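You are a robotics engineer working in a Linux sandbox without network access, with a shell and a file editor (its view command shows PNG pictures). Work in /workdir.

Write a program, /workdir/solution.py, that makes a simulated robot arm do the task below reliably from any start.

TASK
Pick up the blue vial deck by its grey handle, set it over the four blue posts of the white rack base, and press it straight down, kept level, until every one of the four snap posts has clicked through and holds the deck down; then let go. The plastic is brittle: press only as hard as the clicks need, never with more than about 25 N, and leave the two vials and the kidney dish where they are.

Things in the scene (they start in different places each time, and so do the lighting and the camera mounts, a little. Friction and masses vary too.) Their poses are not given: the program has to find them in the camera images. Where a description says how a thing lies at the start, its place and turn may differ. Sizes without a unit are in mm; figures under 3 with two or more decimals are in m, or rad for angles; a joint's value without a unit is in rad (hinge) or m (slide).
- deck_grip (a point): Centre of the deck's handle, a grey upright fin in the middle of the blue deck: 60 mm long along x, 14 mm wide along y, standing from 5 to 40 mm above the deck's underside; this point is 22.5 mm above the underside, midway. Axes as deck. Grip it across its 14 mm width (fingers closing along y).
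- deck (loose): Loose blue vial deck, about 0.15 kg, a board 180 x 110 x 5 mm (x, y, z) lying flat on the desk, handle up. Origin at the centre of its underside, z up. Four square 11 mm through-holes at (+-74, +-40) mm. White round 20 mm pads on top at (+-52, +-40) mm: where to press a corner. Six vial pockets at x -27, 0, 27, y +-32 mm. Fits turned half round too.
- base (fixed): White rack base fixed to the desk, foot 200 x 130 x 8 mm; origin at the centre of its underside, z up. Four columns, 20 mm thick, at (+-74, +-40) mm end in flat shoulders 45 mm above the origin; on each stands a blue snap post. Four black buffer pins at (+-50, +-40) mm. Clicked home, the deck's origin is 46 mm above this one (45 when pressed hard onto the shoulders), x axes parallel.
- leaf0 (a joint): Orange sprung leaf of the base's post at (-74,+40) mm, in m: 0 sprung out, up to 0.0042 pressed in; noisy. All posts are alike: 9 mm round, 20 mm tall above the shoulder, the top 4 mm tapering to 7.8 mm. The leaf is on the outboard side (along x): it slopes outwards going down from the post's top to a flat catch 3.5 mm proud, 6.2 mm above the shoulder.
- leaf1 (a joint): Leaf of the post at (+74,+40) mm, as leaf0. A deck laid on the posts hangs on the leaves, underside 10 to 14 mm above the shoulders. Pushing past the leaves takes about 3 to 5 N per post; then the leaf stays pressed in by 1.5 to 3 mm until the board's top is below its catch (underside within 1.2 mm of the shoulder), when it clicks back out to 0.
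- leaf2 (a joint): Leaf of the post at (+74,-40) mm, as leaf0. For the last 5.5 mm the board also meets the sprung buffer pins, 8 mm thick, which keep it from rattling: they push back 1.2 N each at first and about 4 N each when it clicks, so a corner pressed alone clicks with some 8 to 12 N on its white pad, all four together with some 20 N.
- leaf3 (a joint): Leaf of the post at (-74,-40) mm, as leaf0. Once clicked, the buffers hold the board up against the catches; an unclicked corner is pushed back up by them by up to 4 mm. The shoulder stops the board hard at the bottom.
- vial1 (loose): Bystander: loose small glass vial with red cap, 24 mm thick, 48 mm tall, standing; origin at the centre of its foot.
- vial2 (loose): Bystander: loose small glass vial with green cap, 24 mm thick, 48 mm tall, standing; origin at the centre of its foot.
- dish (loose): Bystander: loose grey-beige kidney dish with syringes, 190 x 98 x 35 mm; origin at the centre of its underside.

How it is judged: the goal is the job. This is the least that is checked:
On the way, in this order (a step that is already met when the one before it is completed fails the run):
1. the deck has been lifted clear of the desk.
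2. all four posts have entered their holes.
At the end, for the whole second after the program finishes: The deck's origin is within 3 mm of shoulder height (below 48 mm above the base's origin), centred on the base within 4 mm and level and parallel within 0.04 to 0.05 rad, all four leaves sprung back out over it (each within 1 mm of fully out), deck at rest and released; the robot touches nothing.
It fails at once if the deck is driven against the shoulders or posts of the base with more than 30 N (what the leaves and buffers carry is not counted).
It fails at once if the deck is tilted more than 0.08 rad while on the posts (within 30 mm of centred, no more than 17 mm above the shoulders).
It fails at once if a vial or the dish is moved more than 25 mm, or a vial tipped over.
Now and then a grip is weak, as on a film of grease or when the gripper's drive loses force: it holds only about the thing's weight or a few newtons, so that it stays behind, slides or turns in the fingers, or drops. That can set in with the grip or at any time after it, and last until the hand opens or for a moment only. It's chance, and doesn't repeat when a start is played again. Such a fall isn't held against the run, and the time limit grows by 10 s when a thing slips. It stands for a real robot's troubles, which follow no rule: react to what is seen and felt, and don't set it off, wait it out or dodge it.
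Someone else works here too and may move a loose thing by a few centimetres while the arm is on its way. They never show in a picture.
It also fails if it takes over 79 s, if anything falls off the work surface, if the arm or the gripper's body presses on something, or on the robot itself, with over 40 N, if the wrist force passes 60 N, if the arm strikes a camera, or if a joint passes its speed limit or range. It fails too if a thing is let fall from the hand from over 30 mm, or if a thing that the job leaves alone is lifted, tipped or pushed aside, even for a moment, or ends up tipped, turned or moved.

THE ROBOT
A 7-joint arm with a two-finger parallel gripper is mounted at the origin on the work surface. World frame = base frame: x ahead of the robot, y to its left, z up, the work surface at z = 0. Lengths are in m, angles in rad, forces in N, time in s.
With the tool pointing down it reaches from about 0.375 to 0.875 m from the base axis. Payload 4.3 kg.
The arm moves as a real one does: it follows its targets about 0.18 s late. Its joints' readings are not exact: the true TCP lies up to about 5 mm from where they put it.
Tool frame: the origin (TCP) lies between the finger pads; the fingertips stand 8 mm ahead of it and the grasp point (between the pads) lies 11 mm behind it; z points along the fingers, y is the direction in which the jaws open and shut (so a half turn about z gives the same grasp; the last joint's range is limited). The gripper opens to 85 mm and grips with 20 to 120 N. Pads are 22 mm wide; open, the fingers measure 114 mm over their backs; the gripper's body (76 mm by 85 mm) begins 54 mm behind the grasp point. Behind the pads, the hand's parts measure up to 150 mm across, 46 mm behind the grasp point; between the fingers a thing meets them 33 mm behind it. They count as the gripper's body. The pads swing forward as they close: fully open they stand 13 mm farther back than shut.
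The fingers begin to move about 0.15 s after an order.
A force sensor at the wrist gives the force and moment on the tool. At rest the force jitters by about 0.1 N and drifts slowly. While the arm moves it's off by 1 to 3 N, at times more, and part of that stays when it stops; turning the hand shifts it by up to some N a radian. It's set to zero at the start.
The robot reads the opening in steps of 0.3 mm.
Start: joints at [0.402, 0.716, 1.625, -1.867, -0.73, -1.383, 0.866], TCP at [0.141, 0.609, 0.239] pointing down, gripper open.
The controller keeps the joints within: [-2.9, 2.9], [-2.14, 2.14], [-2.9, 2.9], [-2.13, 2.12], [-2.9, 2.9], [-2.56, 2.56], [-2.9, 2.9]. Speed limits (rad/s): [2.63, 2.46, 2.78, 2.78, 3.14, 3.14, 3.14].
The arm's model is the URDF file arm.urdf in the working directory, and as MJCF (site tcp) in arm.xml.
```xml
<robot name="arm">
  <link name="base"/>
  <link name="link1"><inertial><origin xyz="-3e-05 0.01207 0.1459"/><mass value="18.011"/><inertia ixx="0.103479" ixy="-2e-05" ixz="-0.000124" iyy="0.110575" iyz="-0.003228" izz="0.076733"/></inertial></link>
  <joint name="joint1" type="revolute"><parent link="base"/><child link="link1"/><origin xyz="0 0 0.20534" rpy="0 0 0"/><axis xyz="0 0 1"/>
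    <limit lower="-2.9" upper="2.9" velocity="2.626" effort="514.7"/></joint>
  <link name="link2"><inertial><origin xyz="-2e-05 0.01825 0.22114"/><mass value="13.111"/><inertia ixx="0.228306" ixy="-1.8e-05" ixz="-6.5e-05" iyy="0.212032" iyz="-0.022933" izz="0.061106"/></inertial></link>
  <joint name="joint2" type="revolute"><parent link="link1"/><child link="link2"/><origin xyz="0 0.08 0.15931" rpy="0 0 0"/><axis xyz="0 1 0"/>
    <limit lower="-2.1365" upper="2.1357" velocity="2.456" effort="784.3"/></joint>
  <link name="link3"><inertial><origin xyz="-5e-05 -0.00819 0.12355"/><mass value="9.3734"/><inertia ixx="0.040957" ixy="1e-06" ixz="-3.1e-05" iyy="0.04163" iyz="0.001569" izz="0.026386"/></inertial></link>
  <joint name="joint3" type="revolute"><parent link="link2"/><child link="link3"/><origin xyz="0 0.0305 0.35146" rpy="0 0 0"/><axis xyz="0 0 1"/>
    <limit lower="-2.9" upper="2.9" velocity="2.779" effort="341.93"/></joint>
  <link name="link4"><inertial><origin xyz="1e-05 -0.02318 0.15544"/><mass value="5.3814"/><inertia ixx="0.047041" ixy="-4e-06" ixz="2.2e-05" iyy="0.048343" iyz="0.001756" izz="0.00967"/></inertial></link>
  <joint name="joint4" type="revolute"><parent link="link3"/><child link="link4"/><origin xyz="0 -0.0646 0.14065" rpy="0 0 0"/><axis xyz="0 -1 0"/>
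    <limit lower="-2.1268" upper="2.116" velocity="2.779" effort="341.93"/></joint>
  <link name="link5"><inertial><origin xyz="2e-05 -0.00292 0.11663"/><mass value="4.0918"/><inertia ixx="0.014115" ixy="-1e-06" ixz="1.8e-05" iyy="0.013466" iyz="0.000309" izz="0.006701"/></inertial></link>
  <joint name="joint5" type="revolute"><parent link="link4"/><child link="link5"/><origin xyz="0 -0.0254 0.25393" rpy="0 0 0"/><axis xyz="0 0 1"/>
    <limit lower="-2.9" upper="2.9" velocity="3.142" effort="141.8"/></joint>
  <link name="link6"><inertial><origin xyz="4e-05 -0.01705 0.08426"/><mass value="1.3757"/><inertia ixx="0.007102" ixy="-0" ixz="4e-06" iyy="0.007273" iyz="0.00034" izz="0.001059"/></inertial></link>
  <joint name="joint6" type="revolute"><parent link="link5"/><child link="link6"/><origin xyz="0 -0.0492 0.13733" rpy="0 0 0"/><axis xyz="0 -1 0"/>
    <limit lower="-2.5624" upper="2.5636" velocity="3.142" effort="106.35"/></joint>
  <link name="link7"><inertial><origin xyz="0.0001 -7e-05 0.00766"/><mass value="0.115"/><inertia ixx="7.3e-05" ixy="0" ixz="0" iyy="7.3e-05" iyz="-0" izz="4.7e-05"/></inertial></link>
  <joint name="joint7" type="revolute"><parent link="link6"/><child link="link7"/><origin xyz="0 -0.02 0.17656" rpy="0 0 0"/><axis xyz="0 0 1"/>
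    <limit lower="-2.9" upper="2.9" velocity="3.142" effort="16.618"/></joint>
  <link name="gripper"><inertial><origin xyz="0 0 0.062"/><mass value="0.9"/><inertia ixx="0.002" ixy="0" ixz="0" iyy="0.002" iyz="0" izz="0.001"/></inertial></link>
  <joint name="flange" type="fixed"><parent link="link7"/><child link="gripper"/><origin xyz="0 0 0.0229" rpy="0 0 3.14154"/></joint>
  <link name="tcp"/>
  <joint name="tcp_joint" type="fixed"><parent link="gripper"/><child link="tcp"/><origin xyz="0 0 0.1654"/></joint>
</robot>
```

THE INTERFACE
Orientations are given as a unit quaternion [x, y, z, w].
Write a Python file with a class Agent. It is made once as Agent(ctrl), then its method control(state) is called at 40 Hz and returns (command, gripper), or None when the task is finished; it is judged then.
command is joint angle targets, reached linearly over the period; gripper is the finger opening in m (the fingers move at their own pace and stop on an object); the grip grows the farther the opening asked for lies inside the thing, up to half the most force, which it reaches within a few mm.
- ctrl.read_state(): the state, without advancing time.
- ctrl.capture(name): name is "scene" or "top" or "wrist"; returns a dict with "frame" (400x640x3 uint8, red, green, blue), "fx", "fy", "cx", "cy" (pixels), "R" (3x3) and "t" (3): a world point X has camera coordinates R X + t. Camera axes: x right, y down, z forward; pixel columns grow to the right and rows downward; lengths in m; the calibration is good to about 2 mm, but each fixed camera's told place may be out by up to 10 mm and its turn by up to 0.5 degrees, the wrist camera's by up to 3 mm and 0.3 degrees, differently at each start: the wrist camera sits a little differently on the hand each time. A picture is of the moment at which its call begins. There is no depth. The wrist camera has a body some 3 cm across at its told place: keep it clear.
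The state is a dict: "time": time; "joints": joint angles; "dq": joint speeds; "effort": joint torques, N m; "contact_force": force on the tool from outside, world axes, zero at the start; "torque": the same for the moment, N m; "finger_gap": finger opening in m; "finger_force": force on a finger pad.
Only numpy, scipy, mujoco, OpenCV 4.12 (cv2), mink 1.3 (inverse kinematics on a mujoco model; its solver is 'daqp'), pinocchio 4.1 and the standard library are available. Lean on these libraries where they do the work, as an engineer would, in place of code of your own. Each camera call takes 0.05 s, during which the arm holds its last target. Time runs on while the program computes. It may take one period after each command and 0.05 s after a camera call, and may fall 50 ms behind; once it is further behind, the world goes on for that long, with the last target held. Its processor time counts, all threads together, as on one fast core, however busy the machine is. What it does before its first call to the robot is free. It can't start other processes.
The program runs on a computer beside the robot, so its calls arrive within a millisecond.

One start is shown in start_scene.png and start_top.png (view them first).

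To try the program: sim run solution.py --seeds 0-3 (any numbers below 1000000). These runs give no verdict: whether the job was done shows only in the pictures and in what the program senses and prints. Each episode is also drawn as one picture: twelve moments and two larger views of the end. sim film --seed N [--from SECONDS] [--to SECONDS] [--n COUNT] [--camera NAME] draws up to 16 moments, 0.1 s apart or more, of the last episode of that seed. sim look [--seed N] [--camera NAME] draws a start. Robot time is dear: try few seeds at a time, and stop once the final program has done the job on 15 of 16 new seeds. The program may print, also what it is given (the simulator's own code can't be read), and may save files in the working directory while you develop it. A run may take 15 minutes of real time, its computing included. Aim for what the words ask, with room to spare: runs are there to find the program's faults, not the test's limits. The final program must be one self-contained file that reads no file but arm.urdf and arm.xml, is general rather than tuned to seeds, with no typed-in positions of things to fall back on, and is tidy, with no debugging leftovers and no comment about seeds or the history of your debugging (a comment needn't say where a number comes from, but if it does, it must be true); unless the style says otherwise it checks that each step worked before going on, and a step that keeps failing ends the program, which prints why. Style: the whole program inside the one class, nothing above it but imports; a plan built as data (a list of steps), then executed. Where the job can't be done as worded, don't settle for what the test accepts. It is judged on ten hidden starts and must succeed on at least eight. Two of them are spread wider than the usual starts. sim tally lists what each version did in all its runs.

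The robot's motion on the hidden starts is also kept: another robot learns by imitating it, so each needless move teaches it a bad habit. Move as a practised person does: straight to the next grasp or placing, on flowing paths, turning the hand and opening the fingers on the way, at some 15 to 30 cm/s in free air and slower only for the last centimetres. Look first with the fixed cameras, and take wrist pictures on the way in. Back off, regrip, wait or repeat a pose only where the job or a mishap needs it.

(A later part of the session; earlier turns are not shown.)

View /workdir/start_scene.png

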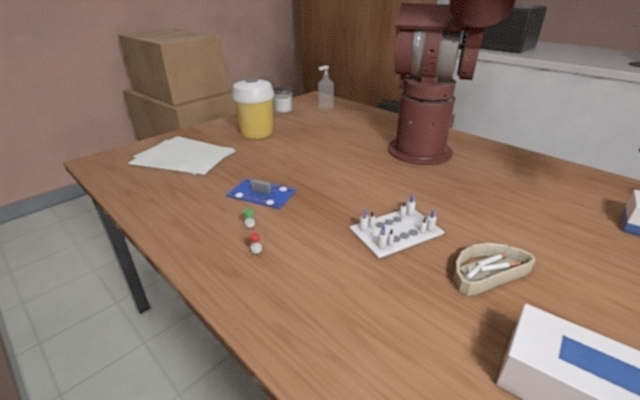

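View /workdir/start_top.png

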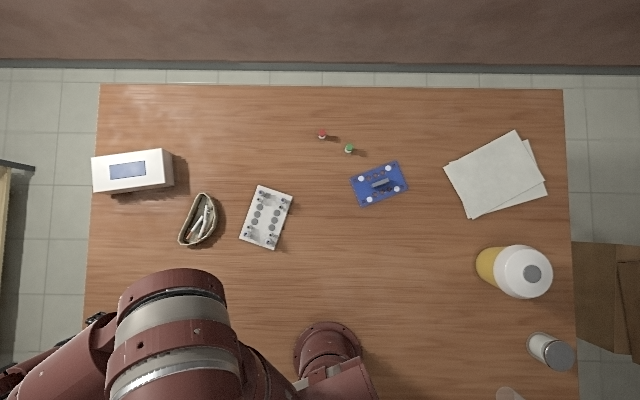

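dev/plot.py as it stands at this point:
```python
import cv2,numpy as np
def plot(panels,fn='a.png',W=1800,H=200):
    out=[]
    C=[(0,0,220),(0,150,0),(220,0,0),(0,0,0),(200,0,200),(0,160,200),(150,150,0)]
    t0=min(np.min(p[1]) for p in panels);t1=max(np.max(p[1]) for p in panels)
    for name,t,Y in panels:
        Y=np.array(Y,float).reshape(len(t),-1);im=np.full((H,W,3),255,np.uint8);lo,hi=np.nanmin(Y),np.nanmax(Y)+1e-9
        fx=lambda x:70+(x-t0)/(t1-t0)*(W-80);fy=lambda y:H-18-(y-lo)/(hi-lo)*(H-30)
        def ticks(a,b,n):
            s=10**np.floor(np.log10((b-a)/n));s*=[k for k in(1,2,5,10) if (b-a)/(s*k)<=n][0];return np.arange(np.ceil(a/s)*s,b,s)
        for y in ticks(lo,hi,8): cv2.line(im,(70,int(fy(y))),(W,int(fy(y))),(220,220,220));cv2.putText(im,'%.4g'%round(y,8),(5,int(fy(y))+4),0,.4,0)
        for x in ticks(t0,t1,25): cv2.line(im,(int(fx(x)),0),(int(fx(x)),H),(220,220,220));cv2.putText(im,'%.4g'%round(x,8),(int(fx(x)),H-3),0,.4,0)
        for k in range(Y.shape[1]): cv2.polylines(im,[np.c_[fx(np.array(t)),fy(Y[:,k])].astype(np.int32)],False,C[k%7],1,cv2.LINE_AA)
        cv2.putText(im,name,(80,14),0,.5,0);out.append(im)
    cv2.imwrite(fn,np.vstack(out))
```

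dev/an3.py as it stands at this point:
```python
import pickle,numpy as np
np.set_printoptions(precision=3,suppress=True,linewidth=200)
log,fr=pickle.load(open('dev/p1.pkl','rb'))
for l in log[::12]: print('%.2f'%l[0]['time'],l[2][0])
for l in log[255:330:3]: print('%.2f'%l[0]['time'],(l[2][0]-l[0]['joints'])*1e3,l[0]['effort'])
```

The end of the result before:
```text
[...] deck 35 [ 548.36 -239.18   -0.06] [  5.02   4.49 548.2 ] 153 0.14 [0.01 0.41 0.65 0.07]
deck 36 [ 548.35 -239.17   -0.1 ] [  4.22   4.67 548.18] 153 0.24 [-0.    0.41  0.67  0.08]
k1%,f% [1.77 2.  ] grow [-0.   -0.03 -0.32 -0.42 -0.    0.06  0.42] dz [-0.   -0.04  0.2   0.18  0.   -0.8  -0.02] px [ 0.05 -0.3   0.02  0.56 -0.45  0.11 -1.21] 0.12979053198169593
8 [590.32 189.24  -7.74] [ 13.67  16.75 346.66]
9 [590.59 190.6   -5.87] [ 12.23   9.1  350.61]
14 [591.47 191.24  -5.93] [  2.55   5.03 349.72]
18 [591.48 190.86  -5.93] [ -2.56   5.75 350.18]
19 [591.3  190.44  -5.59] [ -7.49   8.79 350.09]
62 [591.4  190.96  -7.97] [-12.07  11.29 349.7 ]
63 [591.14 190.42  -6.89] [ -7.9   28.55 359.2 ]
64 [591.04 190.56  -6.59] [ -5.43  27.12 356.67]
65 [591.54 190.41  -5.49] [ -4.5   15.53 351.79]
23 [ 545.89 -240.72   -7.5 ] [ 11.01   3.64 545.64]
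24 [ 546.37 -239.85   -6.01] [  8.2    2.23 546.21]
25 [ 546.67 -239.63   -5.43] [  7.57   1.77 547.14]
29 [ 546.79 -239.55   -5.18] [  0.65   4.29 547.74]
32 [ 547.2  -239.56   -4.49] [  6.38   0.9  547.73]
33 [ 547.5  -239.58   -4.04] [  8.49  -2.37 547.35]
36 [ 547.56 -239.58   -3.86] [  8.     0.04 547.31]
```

```bash
cd /workdir; { sed '/^obs=\[o for/,$d' dev/vis.py | sed 's/    print(name.*//'; cat <<'E'
import mujoco
mm=mujoco.MjModel.from_xml_path('arm.xml');D=mujoco.MjData(mm)
def fk(q):
    D.qpos[:]=q;mujoco.mj_kinematics(mm,D);T=np.eye(4);T[:3,:3]=D.site_xmat[0].reshape(3,3);T[:3,3]=D.site_xpos[0];return T
inv=np.linalg.inv
def cam(c): C=np.eye(4);C[:3,:3]=c['R'];C[:3,3]=c['t'];return C
CT=cam(fr[14][2])@fk(fr[14][1]['joints'])
W0=[pose([.593,.1915,0],[0,0,.35]),pose([.548,-.239,0],[0,0,.548])]
def F(x,free):
    R=[]
    for c,T,(X,n,m,Mk),i in obs:
        g=Mk[:,7].astype(int);o=int(g[0]<4);y=x[27+6*o:33+6*o]*1e-3;W=W0[o]@pose(y[:3],y[3:]);y=x[39:45]*1e-3;C=pose(y[:3],y[3:])@CT;st=fr[i][1]
        q=st['joints']+x[45:52]*1e-3
        T=C@inv(fk(q))@W;dT=C@inv(fk(q+st['dq']*1e-3))@W-T
        Y=X+np.c_[Mk[:,2:4]*x[2+g][:,None],x[9+g]]*1e-3;P=Y@T[:3,:3].T+T[:3,3]+(Y@dT[:3,:3].T+dT[:3,3])*(x[23]+x[24]*(m[:,1:]-200)/400);u=P[:,:2]/P[:,2:]
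        u=u*(1+x[0]*.01*(u*u).sum(1))[:,None]*c['fx']*(1+x[1]*.01)+[c['cx']+x[25],c['cy']+x[26]]
        R.append(((u-m)*n).sum(1)+x[16+g])
    return np.concatenate(R+[x[[2,6,9,13]]*50,x[16:23]*10,x[2:16]*1,x[39:52]*.3,x[[0,1,23,24,25,26]]*free])
for free in([0,0,0,0,0,0],[0,99,0,0,99,99],[99]*6):
    r=least_squares(F,np.zeros(52),loss='cauchy',f_scale=.3,max_nfev=30,args=(np.array(free),));x=r.x
    print('k1%,f%',x[:2],'lag,roll,cx,cy',x[23:27],'grow',x[2:9],'dz',x[9:16],'px',x[16:23],'\n obj',x[27:39],'mount',x[39:45],'q',x[45:],np.median(abs(r.fun)),r.cost)
E
} > dev/vis2.py; python3 dev/vis2.py
```

```text
k1%,f% [0.26 0.76] lag,roll,cx,cy [ 0.08 -0.1   0.59  0.22] grow [-0.   -0.02 -0.49 -0.53  0.    1.68 -0.43] dz [ 0.   -0.37 -0.43 -0.27 -1.01  0.03  0.23] px [-0.   -0.31  0.36  0.72 -0.15 -0.8  -0.01] 
 obj [ 4.42 -1.93 -3.34 -1.25  1.5  -0.11  2.26 -3.23 -2.73  2.12  1.36 -0.07] mount [ 0.32  1.54  0.37 -0.36 -3.75  0.57] q [ 0.    5.22 -1.98  5.37 -5.43 -1.2  -1.1 ] 0.12267750636369187 129.03364671443367
k1%,f% [0.22 0.59] lag,roll,cx,cy [ 0.01 -0.11  0.48  0.01] grow [-0.   -0.02 -0.49 -0.52  0.    1.83 -0.43] dz [ 0.   -0.36 -0.4  -0.26 -1.08  0.01  0.13] px [-0.   -0.32  0.36  0.71 -0.11 -0.96 -0.  ] 
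 obj [ 5.13 -1.62 -1.13 -1.62  0.18  1.08  3.36 -3.39 -0.55  0.7   0.7   0.97] mount [ 0.07  1.68  1.42 -0.69 -3.97  0.41] q [-0.28  3.45 -0.57  4.48 -4.57 -0.25 -1.32] 0.12400789048904115 130.32689124431062
k1%,f% [0.   0.48] lag,roll,cx,cy [-0.    0.    0.51  0.3 ] grow [-0.09 -0.01 -0.47 -0.51  0.    1.96 -0.46] dz [ 0.   -0.42 -0.52 -0.34 -1.34 -0.2  -0.12] px [ 0.11 -0.33  0.34  0.7  -0.12 -1.05 -0.  ] 
 obj [ 5.7  -1.26 -0.7  -1.62  0.08  1.3   3.91 -3.24 -0.42 -0.02  0.87  1.13] mount [ 0.44  2.24  0.92  0.74 -4.35  0.39] q [-0.73  2.65 -0.08  4.3  -4.19  0.27 -1.54] 0.12651440625663457 131.8966436377925
```

```bash
cd /workdir; cat > solution.py <<'E'
import itertools

import cv2
import mink
import mujoco
import numpy as np
from numpy.linalg import inv, norm
from scipy.spatial.transform import Rotation


class Agent:
    """Snaps the vial deck onto the rack base."""

    PERIOD = 0.025
    CORNERS = np.array([(-1, 1), (1, 1), (1, -1), (-1, -1)])
    POSTS = CORNERS * (0.074, 0.040)
    PADS = np.c_[CORNERS * (0.052, 0.040), np.full(4, 0.0054)]
    POCKETS = list(itertools.product((-0.027, 0, 0.027), (-0.032, 0.032)))
    HALF_SIZE = {"deck": (0.090, 0.055), "base": (0.100, 0.065)}
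    BOARD, FOOT, SHOULDER, POST_TOP = 0.005, 0.008, 0.045, 0.065
    GRIP_HEIGHT = 0.019
    CARRY_HEIGHT = 0.085
    OPEN, LIGHT, FIRM = 0.045, 0.013, 0.005
    ELBOW = -0.4
    SPEED = 0.29
    DOWN = np.diag([1.0, -1.0, -1.0, 1.0])

    def __init__(self, ctrl):
        cv2.setNumThreads(1)
        self.ctrl = ctrl
        model = mujoco.MjModel.from_xml_path("arm.xml")
        self.planned = mink.Configuration(model)
        self.sensed = mink.Configuration(model)
        self.limits = [mink.ConfigurationLimit(model, min_distance_from_limits=0.02)]
        self.hand_task = mink.FrameTask("tcp", "site", 1.0, 0.5)
        self.elbow_task = mink.PostureTask(model, [0, 0, 0.01, 0, 0, 0, 0])
        self.edges = self.model_edges()
        self.linear = (np.arange(256, dtype=np.float32) / 255) ** 2.2
        self.opening = self.OPEN
        self.held = None
        self.base_view = None
        self.script = self.execute()

    def control(self, state):
        self.state = state
        return next(self.script, None)

    def execute(self):
        self.planned.update(self.state["joints"])
        self.target = self.coordinates(self.hand(), 0.0)
        self.target[6] = self.state["joints"][2]
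        for step in (self.survey, self.reach, self.grip, self.carry, self.press, self.withdraw):
            fault = yield from step()
            if fault:
                print(fault)
                return

    def survey(self):
        shot = self.capture("top")
        self.deck, self.base = self.search(shot, "deck"), self.search(shot, "base")
        yield self.command(self.target)

    def reach(self):
        self.choose_turns()
        self.deck_seen = -np.inf
        goal = self.grasp_target()
        above = goal + self.up(0.07)
        yield from self.glide([(above, self.SPEED, 0), (goal, 0.13, 0.6)], self.grasp_target, self.watch_deck)
        yield from self.settle(0.003)

    def grip(self):
        self.opening = self.LIGHT
        yield from self.wait(1.0, lambda: self.state["finger_force"] > 5)
        self.held = inv(self.hand()) @ self.deck
        self.track_held(self.capture("wrist"))

    def carry(self):
        goal = self.place_target(self.POST_TOP + 0.004)
        above = self.place_target(self.CARRY_HEIGHT)
        start = self.target[2]
        lifted = self.target + self.up(above[2] - start)

        def watch():
            if self.hand()[2, 3] > start + 0.004:
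                self.opening = self.FIRM
            shot = self.capture("wrist")
            self.track_held(shot)
            self.track_base(shot)

        yield from self.glide([(lifted, 0.2, 0), (above, 0.25, 0.45), (goal, 0.035, 0.3)],
                              lambda: self.place_target(self.POST_TOP + 0.004), watch, 6)

    def press(self):
        zero = self.state["contact_force"][2]
        k = 0
        while self.state["contact_force"][2] - zero < 22:
            gap = (inv(self.base) @ self.hand() @ self.held)[2, 3] - self.SHOULDER
            if gap > 0.016 and self.state["contact_force"][2] - zero > 5:
                return "blocked"
            k += 1
            if k % 10 == 0:
                self.track_held(self.capture("wrist"))
            yield self.command(self.target - self.up(np.interp(gap, [0.002, 0.008], [0.0006, 0.003]) * self.PERIOD))
        yield from self.wait(0.3)
        self.capture("wrist")

    def withdraw(self):
        self.opening = self.OPEN
        yield from self.wait(0.4)
        lifted = self.target + self.up(0.05)
        back = lifted + np.r_[-0.13 * self.hand()[:3, 0], np.zeros(4)]
        yield from self.glide([(lifted, 0.15, 0), (back, 0.2, 0.2)], None, lambda: self.capture("wrist") and None, 6)
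        yield from self.wait(0.3)
        self.capture("wrist")

    # ---- targets

    def choose_turns(self):
        """Of the half-turned equivalents of deck and base, take the pair the wrist reaches best."""
        bearing = [np.arctan2(part[1, 3], part[0, 3]) for part in (self.deck, self.base)]
        travel = self.base[:2, 3] - self.deck[:2, 3]
        yaws = np.array([self.yaw(self.deck), self.yaw(self.base)])

        def cost(turns):
            grasp, place = yaws + np.pi * np.array(turns)
            out_of_range = np.abs(np.array([grasp, place]) - bearing + 0.35).max() > 2.55
            base_hidden = travel @ (np.cos(place), np.sin(place)) < -0.7 * norm(travel)
            return 0.5 * abs(grasp - self.target[3]) + abs(place - grasp) + 100 * out_of_range + 2 * base_hidden

        turns = min(itertools.product(range(-2, 3), repeat=2), key=cost)
        self.grasp_yaw, self.place_yaw = yaws + np.pi * np.array(turns)
        self.deck = self.deck @ self.pose(turn=(0, 0, np.pi * turns[0]))
        self.base = self.base @ self.pose(turn=(0, 0, np.pi * turns[1]))

    def grasp_target(self):
        deck = self.deck
        if self.tilt(deck) < 0.04:
            deck = self.pose(deck[:3, 3], (0, 0, self.yaw(deck)))
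        return self.coordinates(deck @ self.pose((0, 0, self.GRIP_HEIGHT)) @ self.DOWN, self.grasp_yaw)

    def place_target(self, height):
        return self.coordinates(self.base @ self.pose((0, 0, height)) @ inv(self.held), self.place_yaw)

    # ---- motion

    def command(self, target):
        self.target = target
        tool = self.pose(target[:3], (*target[4:6], 0)) @ self.pose(turn=(0, 0, target[3])) @ self.DOWN
        self.hand_task.set_target(mink.SE3.from_matrix(tool))
        self.elbow_task.set_target(np.full(7, target[6]))
        for _ in range(2):
            rate = mink.solve_ik(self.planned, [self.hand_task, self.elbow_task], self.PERIOD, "daqp", 1e-7,
                                 limits=self.limits)
            self.planned.integrate_inplace(rate / max(1.0, np.abs(rate).max() / 2.0), self.PERIOD)
        return self.planned.q, self.opening

    def glide(self, legs, goal=None, watch=None, every=10):
        """Blend legs (waypoint, top speed, seconds of overlap with the leg before) into one motion."""
        start = last = self.target
        moves, total = [], 0.0
        for point, speed, overlap in legs:
            step = point - last
            cruise = max(norm(step[:3]) / speed, abs(step[3]) / 1.1, norm(step[4:6]) / 0.6, abs(step[6]) / 0.8)
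            ramp = np.clip(cruise, 0.35, 0.7)
            begin = max(total - overlap, 0.0)
            total = max(total, begin + max(cruise, ramp) + ramp)
            middle = (point[:2] + last[:2]) / 2
            radius = min(0.5, (norm(point[:2]) + norm(last[:2])) / 2)
            moves.append((step, middle * max(radius / norm(middle) - 1, 0), begin, max(cruise, ramp), ramp))
            last = point
        shift, eased = np.zeros(7), np.zeros(7)
        clock, pace = 0.0, 1.0
        for tick in itertools.count(1):
            if watch and tick % every == 0:
                fault = watch()
                if fault:
                    return fault
            periods = 2 if watch and tick % every in (0, every - 1) else 1
            wanted = goal() - last if goal else shift
            eased = eased + 0.15 * periods * (wanted - eased)
            shift = shift + 0.15 * periods * (eased - shift)
            pending = norm((wanted - shift)[:4] * (1, 1, 1, 0.05))
            pace += 0.25 * ((pending < 0.008 or total - clock > 0.9) - pace)
            clock += pace * periods * self.PERIOD
            target = start + shift
            for step, bow, begin, cruise, ramp in moves:
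                share = self.progress(clock - begin, cruise, ramp)
                target[:3] += share * step[:3]
                target[:2] += 4 * share * (1 - share) * bow
                target[3:] += self.progress(1.25 * (clock - begin), cruise, ramp) * step[3:]
            yield self.command(target)
            if clock >= total and pending < 0.0003:
                return None

    @staticmethod
    def progress(time, cruise, ramp):
        """Share of a leg covered by a steady speed with sine-shaped ramps; it takes cruise + ramp."""
        def covered(t):
            u = np.clip(t / ramp, 0, 1)
            return ramp * (u - np.sin(np.pi * u) / np.pi) / 2 + max(t - ramp, 0)
        return (covered(time) - covered(time - cruise)) / cruise

    def wait(self, seconds, until=lambda: False):
        end = self.state["time"] + seconds
        while self.state["time"] < end and not until():
            yield self.command(self.target)
        return until()

    def settle(self, tolerance):
        return (yield from self.wait(1.0, lambda: norm(self.hand()[:3, 3] - self.target[:3]) < tolerance))

    def hand(self):
        self.sensed.update(self.state["joints"])
        return self.sensed.get_transform_frame_to_world("tcp", "site").as_matrix()

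    # ---- vision

    def capture(self, name):
        self.state = self.ctrl.read_state()
        shot = dict(self.ctrl.capture(name))
        shot["K"] = np.array([[shot["fx"], 0, shot["cx"]], [0, shot["fy"], shot["cy"]], [0, 0, 1]])
        shot["view"] = np.r_[np.c_[shot["R"], shot["t"]], [[0, 0, 0, 1]]]
        shot["hand"] = self.hand()
        red, _, blue = cv2.split(cv2.LUT(shot["frame"], self.linear))
        light = np.median(np.maximum(red, blue)[:220:4, ::4])
        shot["layers"] = cv2.merge([blue - red, blue]) / light
        if name == "wrist":
            gripper = (np.maximum(red, blue) < 0.2 * light).astype(np.uint8)
            gripper[:230] = 0
            shot["layers"][cv2.dilate(gripper, np.ones((15, 15))) > 0] = np.nan
        return shot

    def search(self, shot, name):
        """Rough pose of a part on the desk, by matching its plan view in a fixed camera's picture."""
        cell, corner, half = 0.005, np.array([0.1, -0.7, 0.007]), 27
        warp = shot["K"] @ np.c_[shot["R"][:, :2] * cell, shot["R"] @ corner + shot["t"]]
        desk = cv2.warpPerspective(shot["frame"], warp, (185, 280),
                                   flags=cv2.WARP_INVERSE_MAP | cv2.INTER_LINEAR).astype(np.float32)
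        if name == "base":
            image = desk.min(2)
            spots = [(0, 0.032, 0.012), (0.027, 0.032, 0.012), (0.05, 0.04, 0.006), (0.074, 0.04, 0.006)]
        else:
            image = 500 * np.clip((desk[..., 2] - desk[..., 0]) / (desk.sum(2) + 30), 0, 0.2)
            spots = [(0, 0.032, 0.008), (0.027, 0.032, 0.008), (0.052, 0.04, 0.01), (0, 0, 0.01), (0.02, 0, 0.01)]

        def correlate(picture, kernel):
            return cv2.matchTemplate(picture, kernel.astype(np.float32), cv2.TM_CCORR)

        y, x = np.mgrid[-half:half + 1, -half:half + 1] * cell
        best, found = {"base": 0.6, "deck": 0.42}[name], None
        for yaw in np.linspace(0, np.pi, 48, endpoint=False):
            u, v = abs(x * np.cos(yaw) + y * np.sin(yaw)), abs(y * np.cos(yaw) - x * np.sin(yaw))
            outside = np.maximum(u - self.HALF_SIZE[name][0], v - self.HALF_SIZE[name][1])
            pattern = np.clip(0.5 - outside / cell, 0, 1)
            for spot_u, spot_v, radius in spots:
                pattern *= np.clip(0.5 + (np.hypot(u - spot_u, v - spot_v) - radius) / cell, 0, 1)
            window = outside < 0.015
            pattern = (pattern - pattern[window].mean()) * window
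            spread = correlate(image ** 2, window) - correlate(image, window) ** 2 / window.sum()
            match = correlate(image, pattern / norm(pattern)) / np.sqrt(abs(spread) + 25 * window.sum())
            _, score, _, place = cv2.minMaxLoc(match)
            if score > best:
                best, found = score, self.pose((*(corner[:2] + (np.array(place) + half) * cell), 0), (0, 0, yaw))
        return found

    def model_edges(self):
        """Contour points of each part, as rows of: x, y, outward normal, height of the contour where the
        wall below faces away, its height where the wall is in view (nan: not used), image layer."""
        def outline(name, *rest):
            hx, hy = self.HALF_SIZE[name]
            return ([(x, s * hy, 0, s, *rest) for s in (-1, 1) for x in np.arange(0.004 - hx, hx - 0.003, 0.004)]
                    + [(s * hx, y, s, 0, *rest) for s in (-1, 1) for y in np.arange(0.004 - hy, hy - 0.003, 0.004)])

        def circles(centres, radius, sign, count, *rest):
            angles = np.linspace(0, 2 * np.pi, count, endpoint=False)
            return [(x + radius * c, y + radius * s, sign * c, sign * s, *rest)
                    for x, y in centres for c, s in zip(np.cos(angles), np.sin(angles))]

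        pad = self.PADS[0, 2]
        return {"deck": np.array(outline("deck", self.BOARD, 0, 0)
                                 + circles(self.PADS[:, :2], 0.010, -1, 24, pad, pad, 0)
                                 + circles(self.POCKETS, 0.009, -1, 16, self.BOARD, np.nan, 0)),
                "base": np.array(outline("base", self.FOOT, np.nan, 1)
                                 + circles(self.POSTS, 0.0039, 1, 40, self.POST_TOP, np.nan, 0))}

    def contour(self, shot, name, pose):
        """The part's contour points, their normals and their image layers, as this camera sees them."""
        edges = self.edges[name]
        eye = inv(shot["view"] @ pose)[:2, 3]
        height = np.where(((eye - edges[:, :2]) * edges[:, 2:4]).sum(1) > 0, edges[:, 5], edges[:, 4])
        used = np.isfinite(height)
        return (np.c_[edges[:, :2], height][used], np.c_[edges[:, 2:4], 0 * height][used],
                edges[used, 6].astype(int))

    @staticmethod
    def project(shot, pose, points):
        matrix = shot["K"] @ (shot["view"] @ pose)[..., :3, :]
        rays = np.c_[points, np.ones(len(points))] @ np.swapaxes(matrix, -1, -2)
        return rays[..., :2] / np.maximum(rays[..., 2:], 0.02)

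    @staticmethod
    def sample(shot, pixels):
        return cv2.remap(shot["layers"], pixels.astype(np.float32), None, cv2.INTER_LINEAR,
                         borderValue=(np.nan, np.nan))

    def likeliest(self, shot, name, poses):
        """The pose with the most contrast along the part's contour."""
        points, normals, layer = self.contour(shot, name, poses[0])
        inner, outer = (self.sample(shot, self.project(shot, np.array(poses), points + side * normals))
                        for side in (-0.0025, 0.0025))
        contrast = (inner - outer)[:, np.arange(len(layer)), layer]
        return poses[np.nansum(np.clip(contrast, -0.4, 0.4), axis=1).argmax()]

    def match(self, shot, name, pose, reach):
        """Look for each contour point's edge along its normal, up to `reach` pixels either way."""
        points, normals, layer = self.contour(shot, name, pose)
        pixels = self.project(shot, pose, points)
        along = self.project(shot, pose, points + np.cross((0, 0, 1e-4), normals)) - pixels
        across = along[:, ::-1] * (-1, 1) / (norm(along, axis=1, keepdims=True) + 1e-12)
        offsets = np.arange(-reach - 3, reach + 3.1, 0.5)
        rows, around = np.arange(len(points)), np.arange(-4, 5)
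        profile = self.sample(shot, pixels[:, None] + offsets[:, None] * across[:, None])[rows, :, layer]
        fall = np.nan_to_num(profile[:, :-4] - profile[:, 4:])
        peak = fall[:, 4:-4].argmax(1) + 4
        weight = np.maximum(fall[rows[:, None], peak[:, None] + around] - 0.3 * fall[rows, peak, None], 1e-9)
        offset = offsets[peak + 2] + 0.5 * (weight @ around) / weight.sum(1)
        visible = np.isfinite(profile[:, len(offsets) // 2] + profile[rows, peak - 4] + profile[rows, peak + 8])
        found = visible & (fall[rows, peak] > 0.1)
        return points[found], across[found], (pixels + offset[:, None] * across)[found], visible.sum()

    def fit(self, shot, name, guess, covariance, reaches):
        """Fit the part's contour to the picture. Returns the pose, its covariance and the contour
        points that agree with it, or None if too few do."""
        change, pose = np.zeros(6), guess
        for reach in reaches:
            points, across, seen, visible = self.match(shot, name, pose, reach)
            if len(points) < 25:
                return None

            def misfit(trial):
                return ((self.project(shot, trial, points) - seen) * across).sum(-1)

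            nudged = np.array([pose @ self.pose(d[:3], d[3:]) for d in 1e-5 * np.eye(6)])
            slope = (misfit(nudged) - misfit(pose)) / 1e-5
            for scale in reach * np.array([1, 0.5, 0.25, 0.25]):
                error = misfit(pose)
                weighted = slope / (1 + (error / scale) ** 2)
                information = weighted @ slope.T + inv(covariance)
                change -= np.linalg.solve(information, weighted @ error + inv(covariance) @ change)
                pose = guess @ self.pose(change[:3], change[3:])
        agreeing = points[abs(misfit(pose)) < 1.0]
        return (pose, inv(information), agreeing) if len(agreeing) > max(25, 0.6 * visible) else None

    def poses_from_pads(self, shot):
        """Upright deck poses that would put its white pads on the pale spots seen within blue."""
        red, _, blue = cv2.split(shot["frame"].astype(np.float32))
        board = (blue > 1.25 * red + 10).astype(np.uint8)
        count, labels, stats, centres = cv2.connectedComponentsWithStats(1 - board, connectivity=4)
        area = stats[:, cv2.CC_STAT_AREA]
        paleness = np.bincount(labels.ravel(), np.minimum(red, blue).ravel()) / np.maximum(area, 1)
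        spots = sorted((i for i in range(1, count) if 12 < area[i] < 4000), key=lambda i: -paleness[i])[:5]
        poses = []
        for pixels in itertools.permutations(centres[spots], 3):
            for pads in (self.PADS[:3], self.PADS[:0:-1]):
                _, turns, places = cv2.solveP3P(pads.copy(), np.array(pixels), shot["K"], None, cv2.SOLVEPNP_AP3P)
                poses += [inv(shot["view"]) @ self.pose(place.ravel(), turn.ravel())
                          for turn, place in zip(turns, places) if np.isfinite([turn, place]).all()]
        eye = inv(shot["view"])[:3, 3]
        rays = np.c_[centres[spots], np.ones(len(spots))] @ inv(shot["K"]).T @ shot["R"]
        for first, second in itertools.permutations(rays / -rays[:, 2:], 2):
            for side in (self.PADS[1] - self.PADS[0], self.PADS[3] - self.PADS[0]):
                span = second - first
                yaw = np.arctan2(span[1], span[0]) - np.arctan2(side[1], side[0])
                poses.append(self.pose(eye + first * norm(side) / norm(span), (0, 0, yaw)) @ self.pose(-self.PADS[0]))
        return [pose for pose in poses if self.tilt(pose) < 0.9 and -0.02 < pose[2, 3] < 0.12]

    def locate_deck(self, shot, guess):
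        """The deck's pose: near the guess if it is still there, else wherever its pads show."""
        covariance = np.diag([0.01, 0.01, 0.005, 0.02, 0.02, 0.1]) ** 2
        result = self.fit(shot, "deck", guess, covariance, (8, 4, 2))
        if result is None or len(result[2]) < 80:
            start = self.likeliest(shot, "deck", [guess] + self.poses_from_pads(shot))
            if start[:3, 0] @ guess[:3, 0] < 0:
                start = start @ self.pose(turn=(0, 0, np.pi))
            result = self.fit(shot, "deck", start, 9 * covariance, (8, 4, 2))
        return result[0] if result and len(result[2]) >= 80 else None

    def watch_deck(self):
        deck = self.locate_deck(self.capture("wrist"), self.deck)
        if deck is not None:
            self.deck, self.deck_seen = deck, self.state["time"]

    def track_held(self, shot):
        deck = self.locate_deck(shot, shot["hand"] @ self.held)
        if deck is not None:
            self.deck, self.held = deck, inv(shot["hand"]) @ deck

    def base_doubt(self, hand):
        """Covariance of the base's pose as seen from `hand`: the errors of the arm and of the
        camera's mount make an earlier sighting worth less the farther the hand has moved since."""
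        if self.base_view is None:
            return np.diag([0.01, 0.01, 0.004, 0.007, 0.007, 0.04]) ** 2
        moved = inv(self.base_view) @ hand
        distance, angle = norm(moved[:3, 3]), Rotation.from_matrix(moved[:3, :3]).magnitude()
        drift = np.repeat([0.008 * distance + 0.004 * angle, 0.015 * distance + 0.005 * angle], 3)
        return self.base_covariance + np.diag(drift ** 2)

    def track_base(self, shot):
        board = np.c_[self.CORNERS * np.add(self.HALF_SIZE["deck"], 0.002), np.full(4, self.BOARD)]
        cv2.fillConvexPoly(shot["layers"], self.project(shot, self.deck, board).astype(np.int32), (np.nan, np.nan))
        covariance, guess = self.base_doubt(shot["hand"]), self.base
        if covariance[0, 0] > 0.002 ** 2:
            grid = np.arange(-0.036, 0.037, 0.004)
            poses = np.tile(guess, (len(grid) ** 2, 1, 1))
            poses[:, :2, 3] += list(itertools.product(grid, grid))
            guess = self.likeliest(shot, "base", [guess, *poses])
        result = self.fit(shot, "base", guess, covariance, (8, 4, 2) if covariance[0, 0] > 0.001 ** 2 else (3, 2))
        if result is None:
            return
        rims = result[2][result[2][:, 2] == self.POST_TOP]
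        posts = sum((np.sign(rims[:, :2]) == corner).all(1).sum() >= 10 for corner in self.CORNERS)
        if posts >= (2 if covariance[0, 0] > 0.002 ** 2 else 1):
            self.base, self.base_covariance, self.base_view = result[0], result[1], shot["hand"]

    # ---- geometry

    @staticmethod
    def pose(place=(0, 0, 0), turn=(0, 0, 0)):
        matrix = np.eye(4)
        matrix[:3, :3], matrix[:3, 3] = cv2.Rodrigues(np.array(turn, float))[0], place
        return matrix

    @staticmethod
    def yaw(pose):
        return np.arctan2(pose[1, 0] - pose[0, 1], pose[0, 0] + pose[1, 1])

    @staticmethod
    def tilt(pose):
        return np.arccos(np.clip(pose[2, 2], -1, 1))

    @staticmethod
    def up(height):
        return np.array([0, 0, height, 0, 0, 0, 0])

    def coordinates(self, tool, near):
        """Target vector for a tool pose, with the yaw taken within half a turn of `near`."""
        upright = tool @ self.DOWN
        yaw = near + (self.yaw(upright) - near + np.pi) % (2 * np.pi) - np.pi
        lean = Rotation.from_matrix((upright @ self.pose(turn=(0, 0, -yaw)))[:3, :3]).as_rotvec()
        return np.r_[tool[:3, 3], yaw, lean[:2], self.ELBOW]
E
cat > dev/wrap.py <<'E'

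import pickle as _pk, os as _os, time as _tm
_Base = Agent
class Agent(_Base):
    def __init__(s, c):
        super().__init__(c); s._log=[]; s._fr=[]
        s._fn='log%d.pkl'%len([f for f in _os.listdir('.') if f.startswith('log') and f.endswith('.pkl')]); s._f=open(s._fn,'wb')
    def capture(s, name):
        sh=super().capture(name); _pk.dump(('f',s.state['time'],name,{k:v for k,v in sh.items() if k!='layers'},s.state),s._f); return sh
    def control(s, st):
        r=super().control(st)
        g=s.script.gi_yieldfrom
        _pk.dump(('s',st,s.target.copy(),r,g.__name__ if g else '',{k:getattr(s,k,None) for k in('deck','base','held')}),s._f); s._f.flush()
        return s.inject(r,g.__name__ if g else '') if r else r
    def inject(s,r,step): return r
E
cat > dev/run.sh <<'E'
#!/bin/bash
# usage: run.sh first last [extra]
cd /workdir; rm -f log*.pkl; cat solution.py dev/wrap.py $3 > dev/logged.py
sim run dev/logged.py --seeds $1-$2
for s in $(seq $1 $2); do mv log$((s-$1)).pkl dev/L$s.pkl; done
E
chmod +x dev/run.sh
cat > dev/L.py <<'E'
import pickle,sys,numpy as np,cv2
sys.path.insert(0,'/workdir')
from solution import Agent
from numpy.linalg import inv,norm
from scipy.spatial.transform import Rotation as Ro
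from plot import plot
np.set_printoptions(precision=2,suppress=True,linewidth=220)
def load(n):
    f=open(f'dev/L{n}.pkl','rb');S=[];F=[]
    while True:
        try:r=pickle.load(f)
        except Exception:break
        (S if r[0]=='s' else F).append(r[1:])
    return S,F
class C:
    def read_state(s):return s.f[3]
    def capture(s,n):return s.f[2]
A=Agent(C())
def hand(st): A.state=st;return A.hand()
def shot(f): A.ctrl.f=f;return A.capture(f[1])
def v(T): return np.r_[T[:3,3],Ro.from_matrix(T[:3,:3]).as_euler('xyz')]*1e3 if T is not None else None
def sheet(F,I,fn='b.png',cols=3,crop=None,z=1):
    L=[]
    for i in I:
        im=F[i][2]['frame'][...,::-1].copy()
        if crop: im=im[crop[0]:crop[1],crop[2]:crop[3]]
        im=cv2.resize(im,None,fx=z,fy=z,interpolation=cv2.INTER_CUBIC);cv2.putText(im,'%d %.2f'%(i,F[i][0]),(5,15),0,.5,(255,255,255));L.append(im)
    while len(L)%cols:L.append(L[0]*0)
    cv2.imwrite(fn,np.vstack([np.hstack(L[i:i+cols]) for i in range(0,len(L),cols)]))
if __name__=='__main__':
    S,F=load(sys.argv[1]);ft=[f[0] for f in F]
    for st,tg,r,step,e in S:
        if st['time'] in ft: print(ft.index(st['time']),'%.2f'%st['time'],step,hand(st)[:3,3]*1e3,'deck',v(e['deck']) if e['held'] is None else v(A.DOWN@e['held']),'base',v(e['base']),'%.1f %.1f'%(st['finger_gap']*1e3,st['finger_force']))
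    t0,t1=map(float,sys.argv[2:4]);S=[s for s in S if t0<=s[0]['time']<=t1]
    t=[s[0]['time'] for s in S];H=np.array([hand(s[0]) for s in S]);T=np.array([s[1] for s in S])
    rel=np.array([v(inv(s[4]['base'])@h@s[4]['held']) if s[4]['held'] is not None else np.r_[0,0,45,0,0,0] for s,h in zip(S,H)])
    plot([('F',t,[s[0]['contact_force'] for s in S]),('M',t,[s[4]['base'][:3,:3].T@s[0]['torque'] for s in S]),('hand-target',t,np.clip((H[:,:3,3]-T[:,:3])*1e3,-3,3)),('gap',t,np.clip(rel[:,2]-45,-3,30)),('rel xy',t,np.clip(rel[:,:2],-2,2)),('rel rot',t,np.clip(rel[:,3:],-15,15)),('finger',t,[(s[0]['finger_gap']*1e3,s[0]['finger_force']) for s in S])])
E
cat > dev/t1.py <<'E'
from L import *
import time
log,fr=pickle.load(open('dev/p1.pkl','rb'));d=pickle.load(open('dev/start0.pkl','rb'))
sh=shot((0,'top',d['top'],d['st']));A.deck=A.search(sh,'deck');A.base=A.search(sh,'base')
for i,(tag,st,c) in enumerate(fr):
    if i<15: continue
    A.ctrl.f=(0,'wrist',c,st);t=time.time()
    if i<41:A.watch_deck()
    else:
        sh=A.capture('wrist')
        if i==41:A.held=inv(sh['hand'])@A.deck
        A.track_held(sh);A.track_base(sh)
    print(i,'%.0f'%((time.time()-t)*1e3),v(A.deck) if i<41 else v(A.DOWN@A.held),v(A.base))
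E
python3 dev/t1.py
```

```text
15 13 [ 550.  -220.     0.     0.     0.   523.6] [590.   210.     0.     0.     0.   327.25]
16 7 [ 550.  -220.     0.     0.     0.   523.6] [590.   210.     0.     0.     0.   327.25]
17 7 [ 550.  -220.     0.     0.     0.   523.6] [590.   210.     0.     0.     0.   327.25]
18 13 [ 550.  -220.     0.     0.     0.   523.6] [590.   210.     0.     0.     0.   327.25]
19 13 [ 550.  -220.     0.     0.     0.   523.6] [590.   210.     0.     0.     0.   327.25]
20 24 [ 550.  -220.     0.     0.     0.   523.6] [590.   210.     0.     0.     0.   327.25]
21 23 [ 550.  -220.     0.     0.     0.   523.6] [590.   210.     0.     0.     0.   327.25]
22 22 [ 547.3  -243.41   -5.45   -4.5    -3.72  551.77] [590.   210.     0.     0.     0.   327.25]
23 5 [ 547.46 -240.94   -2.93    1.01    6.81  547.93] [590.   210.     0.     0.     0.   327.25]
24 5 [ 547.67 -239.46   -1.62   -5.32   13.83  546.42] [590.   210.     0.     0.     0.   327.25]
25 5 [ 547.93 -239.     -1.56  -11.45   14.02  547.3 ] [590.   210.     0.     0.     0.   327.25]
26 5 [ 547.98 -238.81   -1.25   -9.72   12.91  546.59] [590.   210.     0.     0.     0.   327.25]
27 6 [ 548.01 -238.81   -1.22   -7.99   12.74  546.84] [590.   210.     0.     0.     0.   327.25]
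28 5 [ 548.02 -238.79   -1.28   -7.     13.35  546.57] [590.   210.     0.     0.     0.   327.25]
29 6 [ 548.01 -238.79   -1.19   -6.63   12.34  546.29] [590.   210.     0.     0.     0.   327.25]
30 5 [ 548.04 -238.81   -1.25   -7.7    13.    546.73] [590.   210.     0.     0.     0.   327.25]
31 5 [ 548.03 -238.74   -1.09   -5.27   11.01  545.63] [590.   210.     0.     0.     0.   327.25]
32 5 [ 548.1  -238.84   -0.75  -13.13   14.56  545.9 ] [590.   210.     0.     0.     0.   327.25]
33 5 [ 548.16 -238.94   -0.35   -9.02   14.12  545.1 ] [590.   210.     0.     0.     0.   327.25]
34 5 [ 548.26 -239.01   -0.79  -12.12    8.4   546.65] [590.   210.     0.     0.     0.   327.25]
35 5 [ 548.27 -239.02   -0.87  -12.77    6.53  546.99] [590.   210.     0.     0.     0.   327.25]
36 6 [ 548.25 -238.99   -0.93  -15.53    5.1   547.03] [590.   210.     0.     0.     0.   327.25]
37 5 [ 548.27 -239.01   -1.04  -16.32    4.85  547.45] [590.   210.     0.     0.     0.   327.25]
38 24 [ 540.64 -225.27   -0.6   -10.03    5.67  535.74] [590.   210.     0.     0.     0.   327.25]
39 5 [ 540.63 -225.25   -0.6   -12.43    5.16  535.82] [590.   210.     0.     0.     0.   327.25]
40 5 [ 540.62 -225.25   -0.61  -12.54    4.75  535.83] [590.   210.     0.     0.     0.   327.25]
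41 9 [-10.96   0.55 -23.06 -11.78   5.27  11.59] [590.   210.     0.     0.     0.   327.25]
42 9 [-10.96   0.54 -23.03 -10.45   5.04  11.39] [590.   210.     0.     0.     0.   327.25]
43 10 [-10.96   0.49 -23.22 -12.62   4.47   6.21] [590.   210.     0.     0.     0.   327.25]
44 9 [-10.93   0.43 -22.98  -9.58   5.89   6.29] [590.   210.     0.     0.     0.   327.25]
45 10 [-10.89   0.35 -23.13  -8.17   2.57   6.97] [590.   210.     0.     0.     0.   327.25]
46 10 [-10.93   0.48 -23.25 -12.57   1.23   6.19] [590.   210.     0.     0.     0.   327.25]
47 9 [-10.89   0.45 -23.13 -12.27   2.47   6.34] [590.   210.     0.     0.     0.   327.25]
48 10 [-10.9    0.46 -23.17 -11.76   2.73   6.14] [590.   210.     0.     0.     0.   327.25]
49 10 [-10.89   0.51 -23.2  -13.99   2.76   6.21] [590.   210.     0.     0.     0.   327.25]
50 9 [-10.88   0.46 -23.17 -12.91   2.68   6.51] [590.   210.     0.     0.     0.   327.25]
51 8 [-10.89   0.47 -23.13 -13.09   2.68   6.28] [590.   210.     0.     0.     0.   327.25]
52 9 [-10.89   0.46 -23.05 -12.32   4.05   6.53] [590.   210.     0.     0.     0.   327.25]
53 11 [-10.89   0.43 -23.14 -11.05   3.56   6.6 ] [590.   210.     0.     0.     0.   327.25]
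54 10 [-10.91   0.33 -23.19  -7.11   3.19   7.11] [590.   210.     0.     0.     0.   327.25]
55 10 [-10.88   0.42 -23.16 -11.     3.69   6.3 ] [590.   210.     0.     0.     0.   327.25]
56 10 [-10.89   0.4  -23.16  -9.1    3.49   6.93] [590.   210.     0.     0.     0.   327.25]
57 10 [-10.88   0.38 -23.13 -10.04   3.68   6.49] [590.   210.     0.     0.     0.   327.25]
58 10 [-10.88   0.33 -23.26  -8.91   1.34   7.  ] [590.   210.     0.     0.     0.   327.25]
59 12 [-10.9    0.28 -23.08  -5.82   2.5    7.56] [590.   210.     0.     0.     0.   327.25]
60 12 [-10.88   0.35 -23.23 -10.35   2.13   6.84] [590.   210.     0.     0.     0.   327.25]
61 12 [-10.89   0.4  -23.24 -10.64   1.88   6.22] [590.   210.     0.     0.     0.   327.25]
62 11 [-10.87   0.27 -23.39  -7.76   0.06   7.56] [593.67 191.77  -0.88  -6.19  -0.84 345.37]
63 6 [-10.87   0.33 -23.32  -6.13   0.69   6.08] [593.6  191.69  -1.11  -6.3    1.26 347.21]
64 7 [-10.93   0.42 -22.73  -1.37  -0.16   7.21] [593.53 191.44  -1.09  -6.28   1.15 346.99]
65 8 [-10.81   0.55 -22.69  -6.91   6.68   3.95] [593.34 191.42  -1.38  -5.64   1.03 346.83]
66 7 [-10.79   0.54 -22.69  -6.86   7.06   4.21] [593.19 191.3   -1.65  -5.05   2.39 347.5 ]
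67 7 [-10.79   0.15 -22.58   9.16   6.4    6.04] [593.17 191.31  -1.68  -4.87   2.77 347.62]
68 7 [-10.78  -0.12 -22.81  21.24   3.33   6.71] [593.18 191.28  -1.7   -4.71   2.98 347.76]
69 7 [-10.7    0.14 -22.99   4.89   3.27   6.63] [593.18 191.28  -1.7   -4.71   2.98 347.76]
70 7 [-10.74   0.16 -23.02   4.03   3.53   6.68] [593.18 191.28  -1.7   -4.71   2.98 347.76]
71 6 [-10.71   0.1  -23.01   6.41   4.18   6.83] [593.18 191.28  -1.7   -4.71   2.98 347.76]
72 6 [-10.72   0.04 -23.     7.81   4.04   7.14] [593.18 191.28  -1.7   -4.71   2.98 347.76]
73 7 [-10.73   0.03 -22.98   9.75   4.04   7.23] [593.18 191.28  -1.7   -4.71   2.98 347.76]
74 7 [-10.73   0.03 -23.    10.77   4.47   7.02] [593.18 191.28  -1.7   -4.71   2.98 347.76]
75 7 [-10.7    0.01 -22.91  11.13   4.95   7.23] [593.18 191.28  -1.7   -4.71   2.98 347.76]
76 7 [-10.72   0.05 -22.96  11.2    4.4    6.81] [593.18 191.28  -1.7   -4.71   2.98 347.76]
```

```bash
cd /workdir; cat > dev/t2.py <<'E'
from L import *
log,fr=pickle.load(open('dev/p1.pkl','rb'))
E=A.edges['deck'].copy();r=np.hypot(abs(E[:,0])-.052,abs(E[:,1])-.04);out=(abs(E[:,0])==.09)|(abs(E[:,1])==.055);pad=E[:,4]>.0051;pk=~out&~pad
E2=E.copy();E2[pk,5]=0
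def lay(f,mode):
    f=f.astype(np.float32)/255
    if mode=='lin': f=f**2.2;return (f[...,2]-f[...,0])/.55
    if mode=='gam': return (f[...,2]-f[...,0])*1.6
    if mode=='g1.5': f=f**1.5;return (f[...,2]-f[...,0])*1.6
    if mode=='cb': return (f[...,2]-.66*f[...,1]-.34*f[...,0])*2
for mode in('lin','g1.5','gam','cb'):
  for nm,EE in(('all',E),('fullpk',E2),('nopk',E[~pk])):
    A.edges['deck']=EE;o=[];res=[]
    for i in list(range(24,37))+list(range(44,77)):
        sh=shot((0,'wrist',fr[i][2],fr[i][1]));sh['layers'][...,0]=lay(sh['frame'],mode)+0*sh['layers'][...,0]
        g=sh['hand']@A.DOWN@A.pose([-.0109,.0003,-.023],[0,0,.006]) if i>40 else A.pose([.548,-.239,-.001],[0,0,.547])
        T=A.fit(sh,'deck',g,np.eye(6)*.01,(3,2))[0];o.append(v(A.DOWN@inv(sh['hand'])@T) if i>40 else v(T))
        p,a,s,_=A.match(sh,'deck',T,2);e=((A.project(sh,T,p)-s)*a).sum(1);res.append((np.median(e[p[:,2]>.0051]),np.median(abs(e))))
    o=np.array(o);print(mode,nm,np.mean(res,0),'far',o[:8].mean(0)[2:],'near',o[9:13].mean(0)[2:],'wood',o[13:29].mean(0)[2:],o[13:29].std(0)[3:],'base',o[-8:].mean(0)[2:],'sd',o[13:].std(0))
E
python3 dev/t2.py
```

```text
lin all [-0.93  0.35] far [ -1.31  -7.44  12.95 546.54] near [ -0.73 -11.46   8.53 546.64] wood [-23.2   -9.46   2.08   6.69] [3.24 1.12 0.26] base [-23.     5.63   4.14   6.9 ] sd [ 0.07  0.19  0.23 10.72  2.15  0.75]
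lin fullpk [-0.95  0.39] far [ -0.84   3.85   5.37 547.05] near [ -0.2    4.62  10.66 546.57] wood [-22.77   1.81   8.01   6.72] [2.77 0.57 0.31] base [-22.97   9.59   3.84   6.84] sd [0.09 0.15 0.13 6.77 2.09 0.71]
lin nopk [-0.94  0.25] far [ -0.84   4.24   4.14 547.09] near [ -0.54  -3.62   7.51 546.62] wood [-22.86  -5.3    5.     6.38] [2.   0.71 0.31] base [-22.94   1.6    3.88   6.8 ] sd [0.09 0.1  0.2  5.54 2.29 0.93]
g1.5 all [-0.32  0.21] far [ -0.54   1.72   8.31 547.39] near [ -0.28   3.36   4.89 547.73] wood [-23.04   2.21   0.46   6.93] [1.46 1.06 0.18] base [-22.93   5.25   1.75   6.53] sd [0.02 0.04 0.11 2.42 1.3  0.3 ]
g1.5 fullpk [-0.33  0.18] far [ -0.41   3.1    6.74 547.58] near [ -0.22   4.93   5.35 547.83] wood [-22.75   4.08   4.83   6.92] [1.27 0.58 0.16] base [-22.81   5.72   3.64   6.63] sd [0.02 0.04 0.05 1.47 0.78 0.22]
g1.5 nopk [-0.34  0.07] far [ -0.37   3.94   4.9  547.37] near [ -0.26   5.05   4.27 547.87] wood [-22.67   5.56   5.33   6.69] [1.43 0.54 0.19] base [-22.72   5.57   4.74   6.44] sd [0.02 0.03 0.06 1.65 0.76 0.23]
gam all [0.39 0.17] far [  0.02   2.95   6.85 548.05] near [ -0.37   0.87   0.91 548.6 ] wood [-22.86   3.69   2.03   6.85] [1.3  1.25 0.13] base [-22.69   6.12   5.76   6.32] sd [0.07 0.03 0.19 2.77 2.6  0.54]
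gam fullpk [0.38 0.18] far [ -0.06   0.43   7.71 548.28] near [ -0.17   4.34   2.85 548.48] wood [-22.71   2.85   4.23   6.97] [0.92 0.68 0.17] base [-22.56   6.37   7.71   6.4 ] sd [0.06 0.04 0.11 2.06 1.72 0.49]
gam nopk [0.36 0.09] far [  0.02   2.13   6.84 547.94] near [ -0.24   3.65   1.17 548.64] wood [-22.53   7.86   5.44   6.91] [1.12 0.7  0.2 ] base [-22.45   8.23   8.39   5.88] sd [0.06 0.03 0.12 2.2  1.75 0.72]
cb all [0.26 0.14] far [  0.22   2.55   6.24 548.02] near [ -0.23   1.69   1.37 548.57] wood [-22.7    4.28   2.53   6.87] [1.15 1.25 0.12] base [-22.54   6.89   6.18   6.22] sd [0.06 0.03 0.19 3.19 2.57 0.58]
cb fullpk [0.23 0.15] far [  0.1   -0.04   6.99 548.39] near [ -0.15   2.87   2.37 548.56] wood [-22.65   2.57   3.1    7.  ] [0.94 0.76 0.13] base [-22.45   5.97   7.62   6.41] sd [0.06 0.05 0.12 2.08 2.09 0.54]
cb nopk [0.22 0.08] far [  0.22   1.23   6.35 548.08] near [ -0.11   3.35   1.82 548.48] wood [-22.38   7.73   6.07   6.75] [0.77 0.88 0.13] base [-22.31   8.58   8.93   5.64] sd [0.06 0.03 0.15 2.63 1.98 0.73]
```

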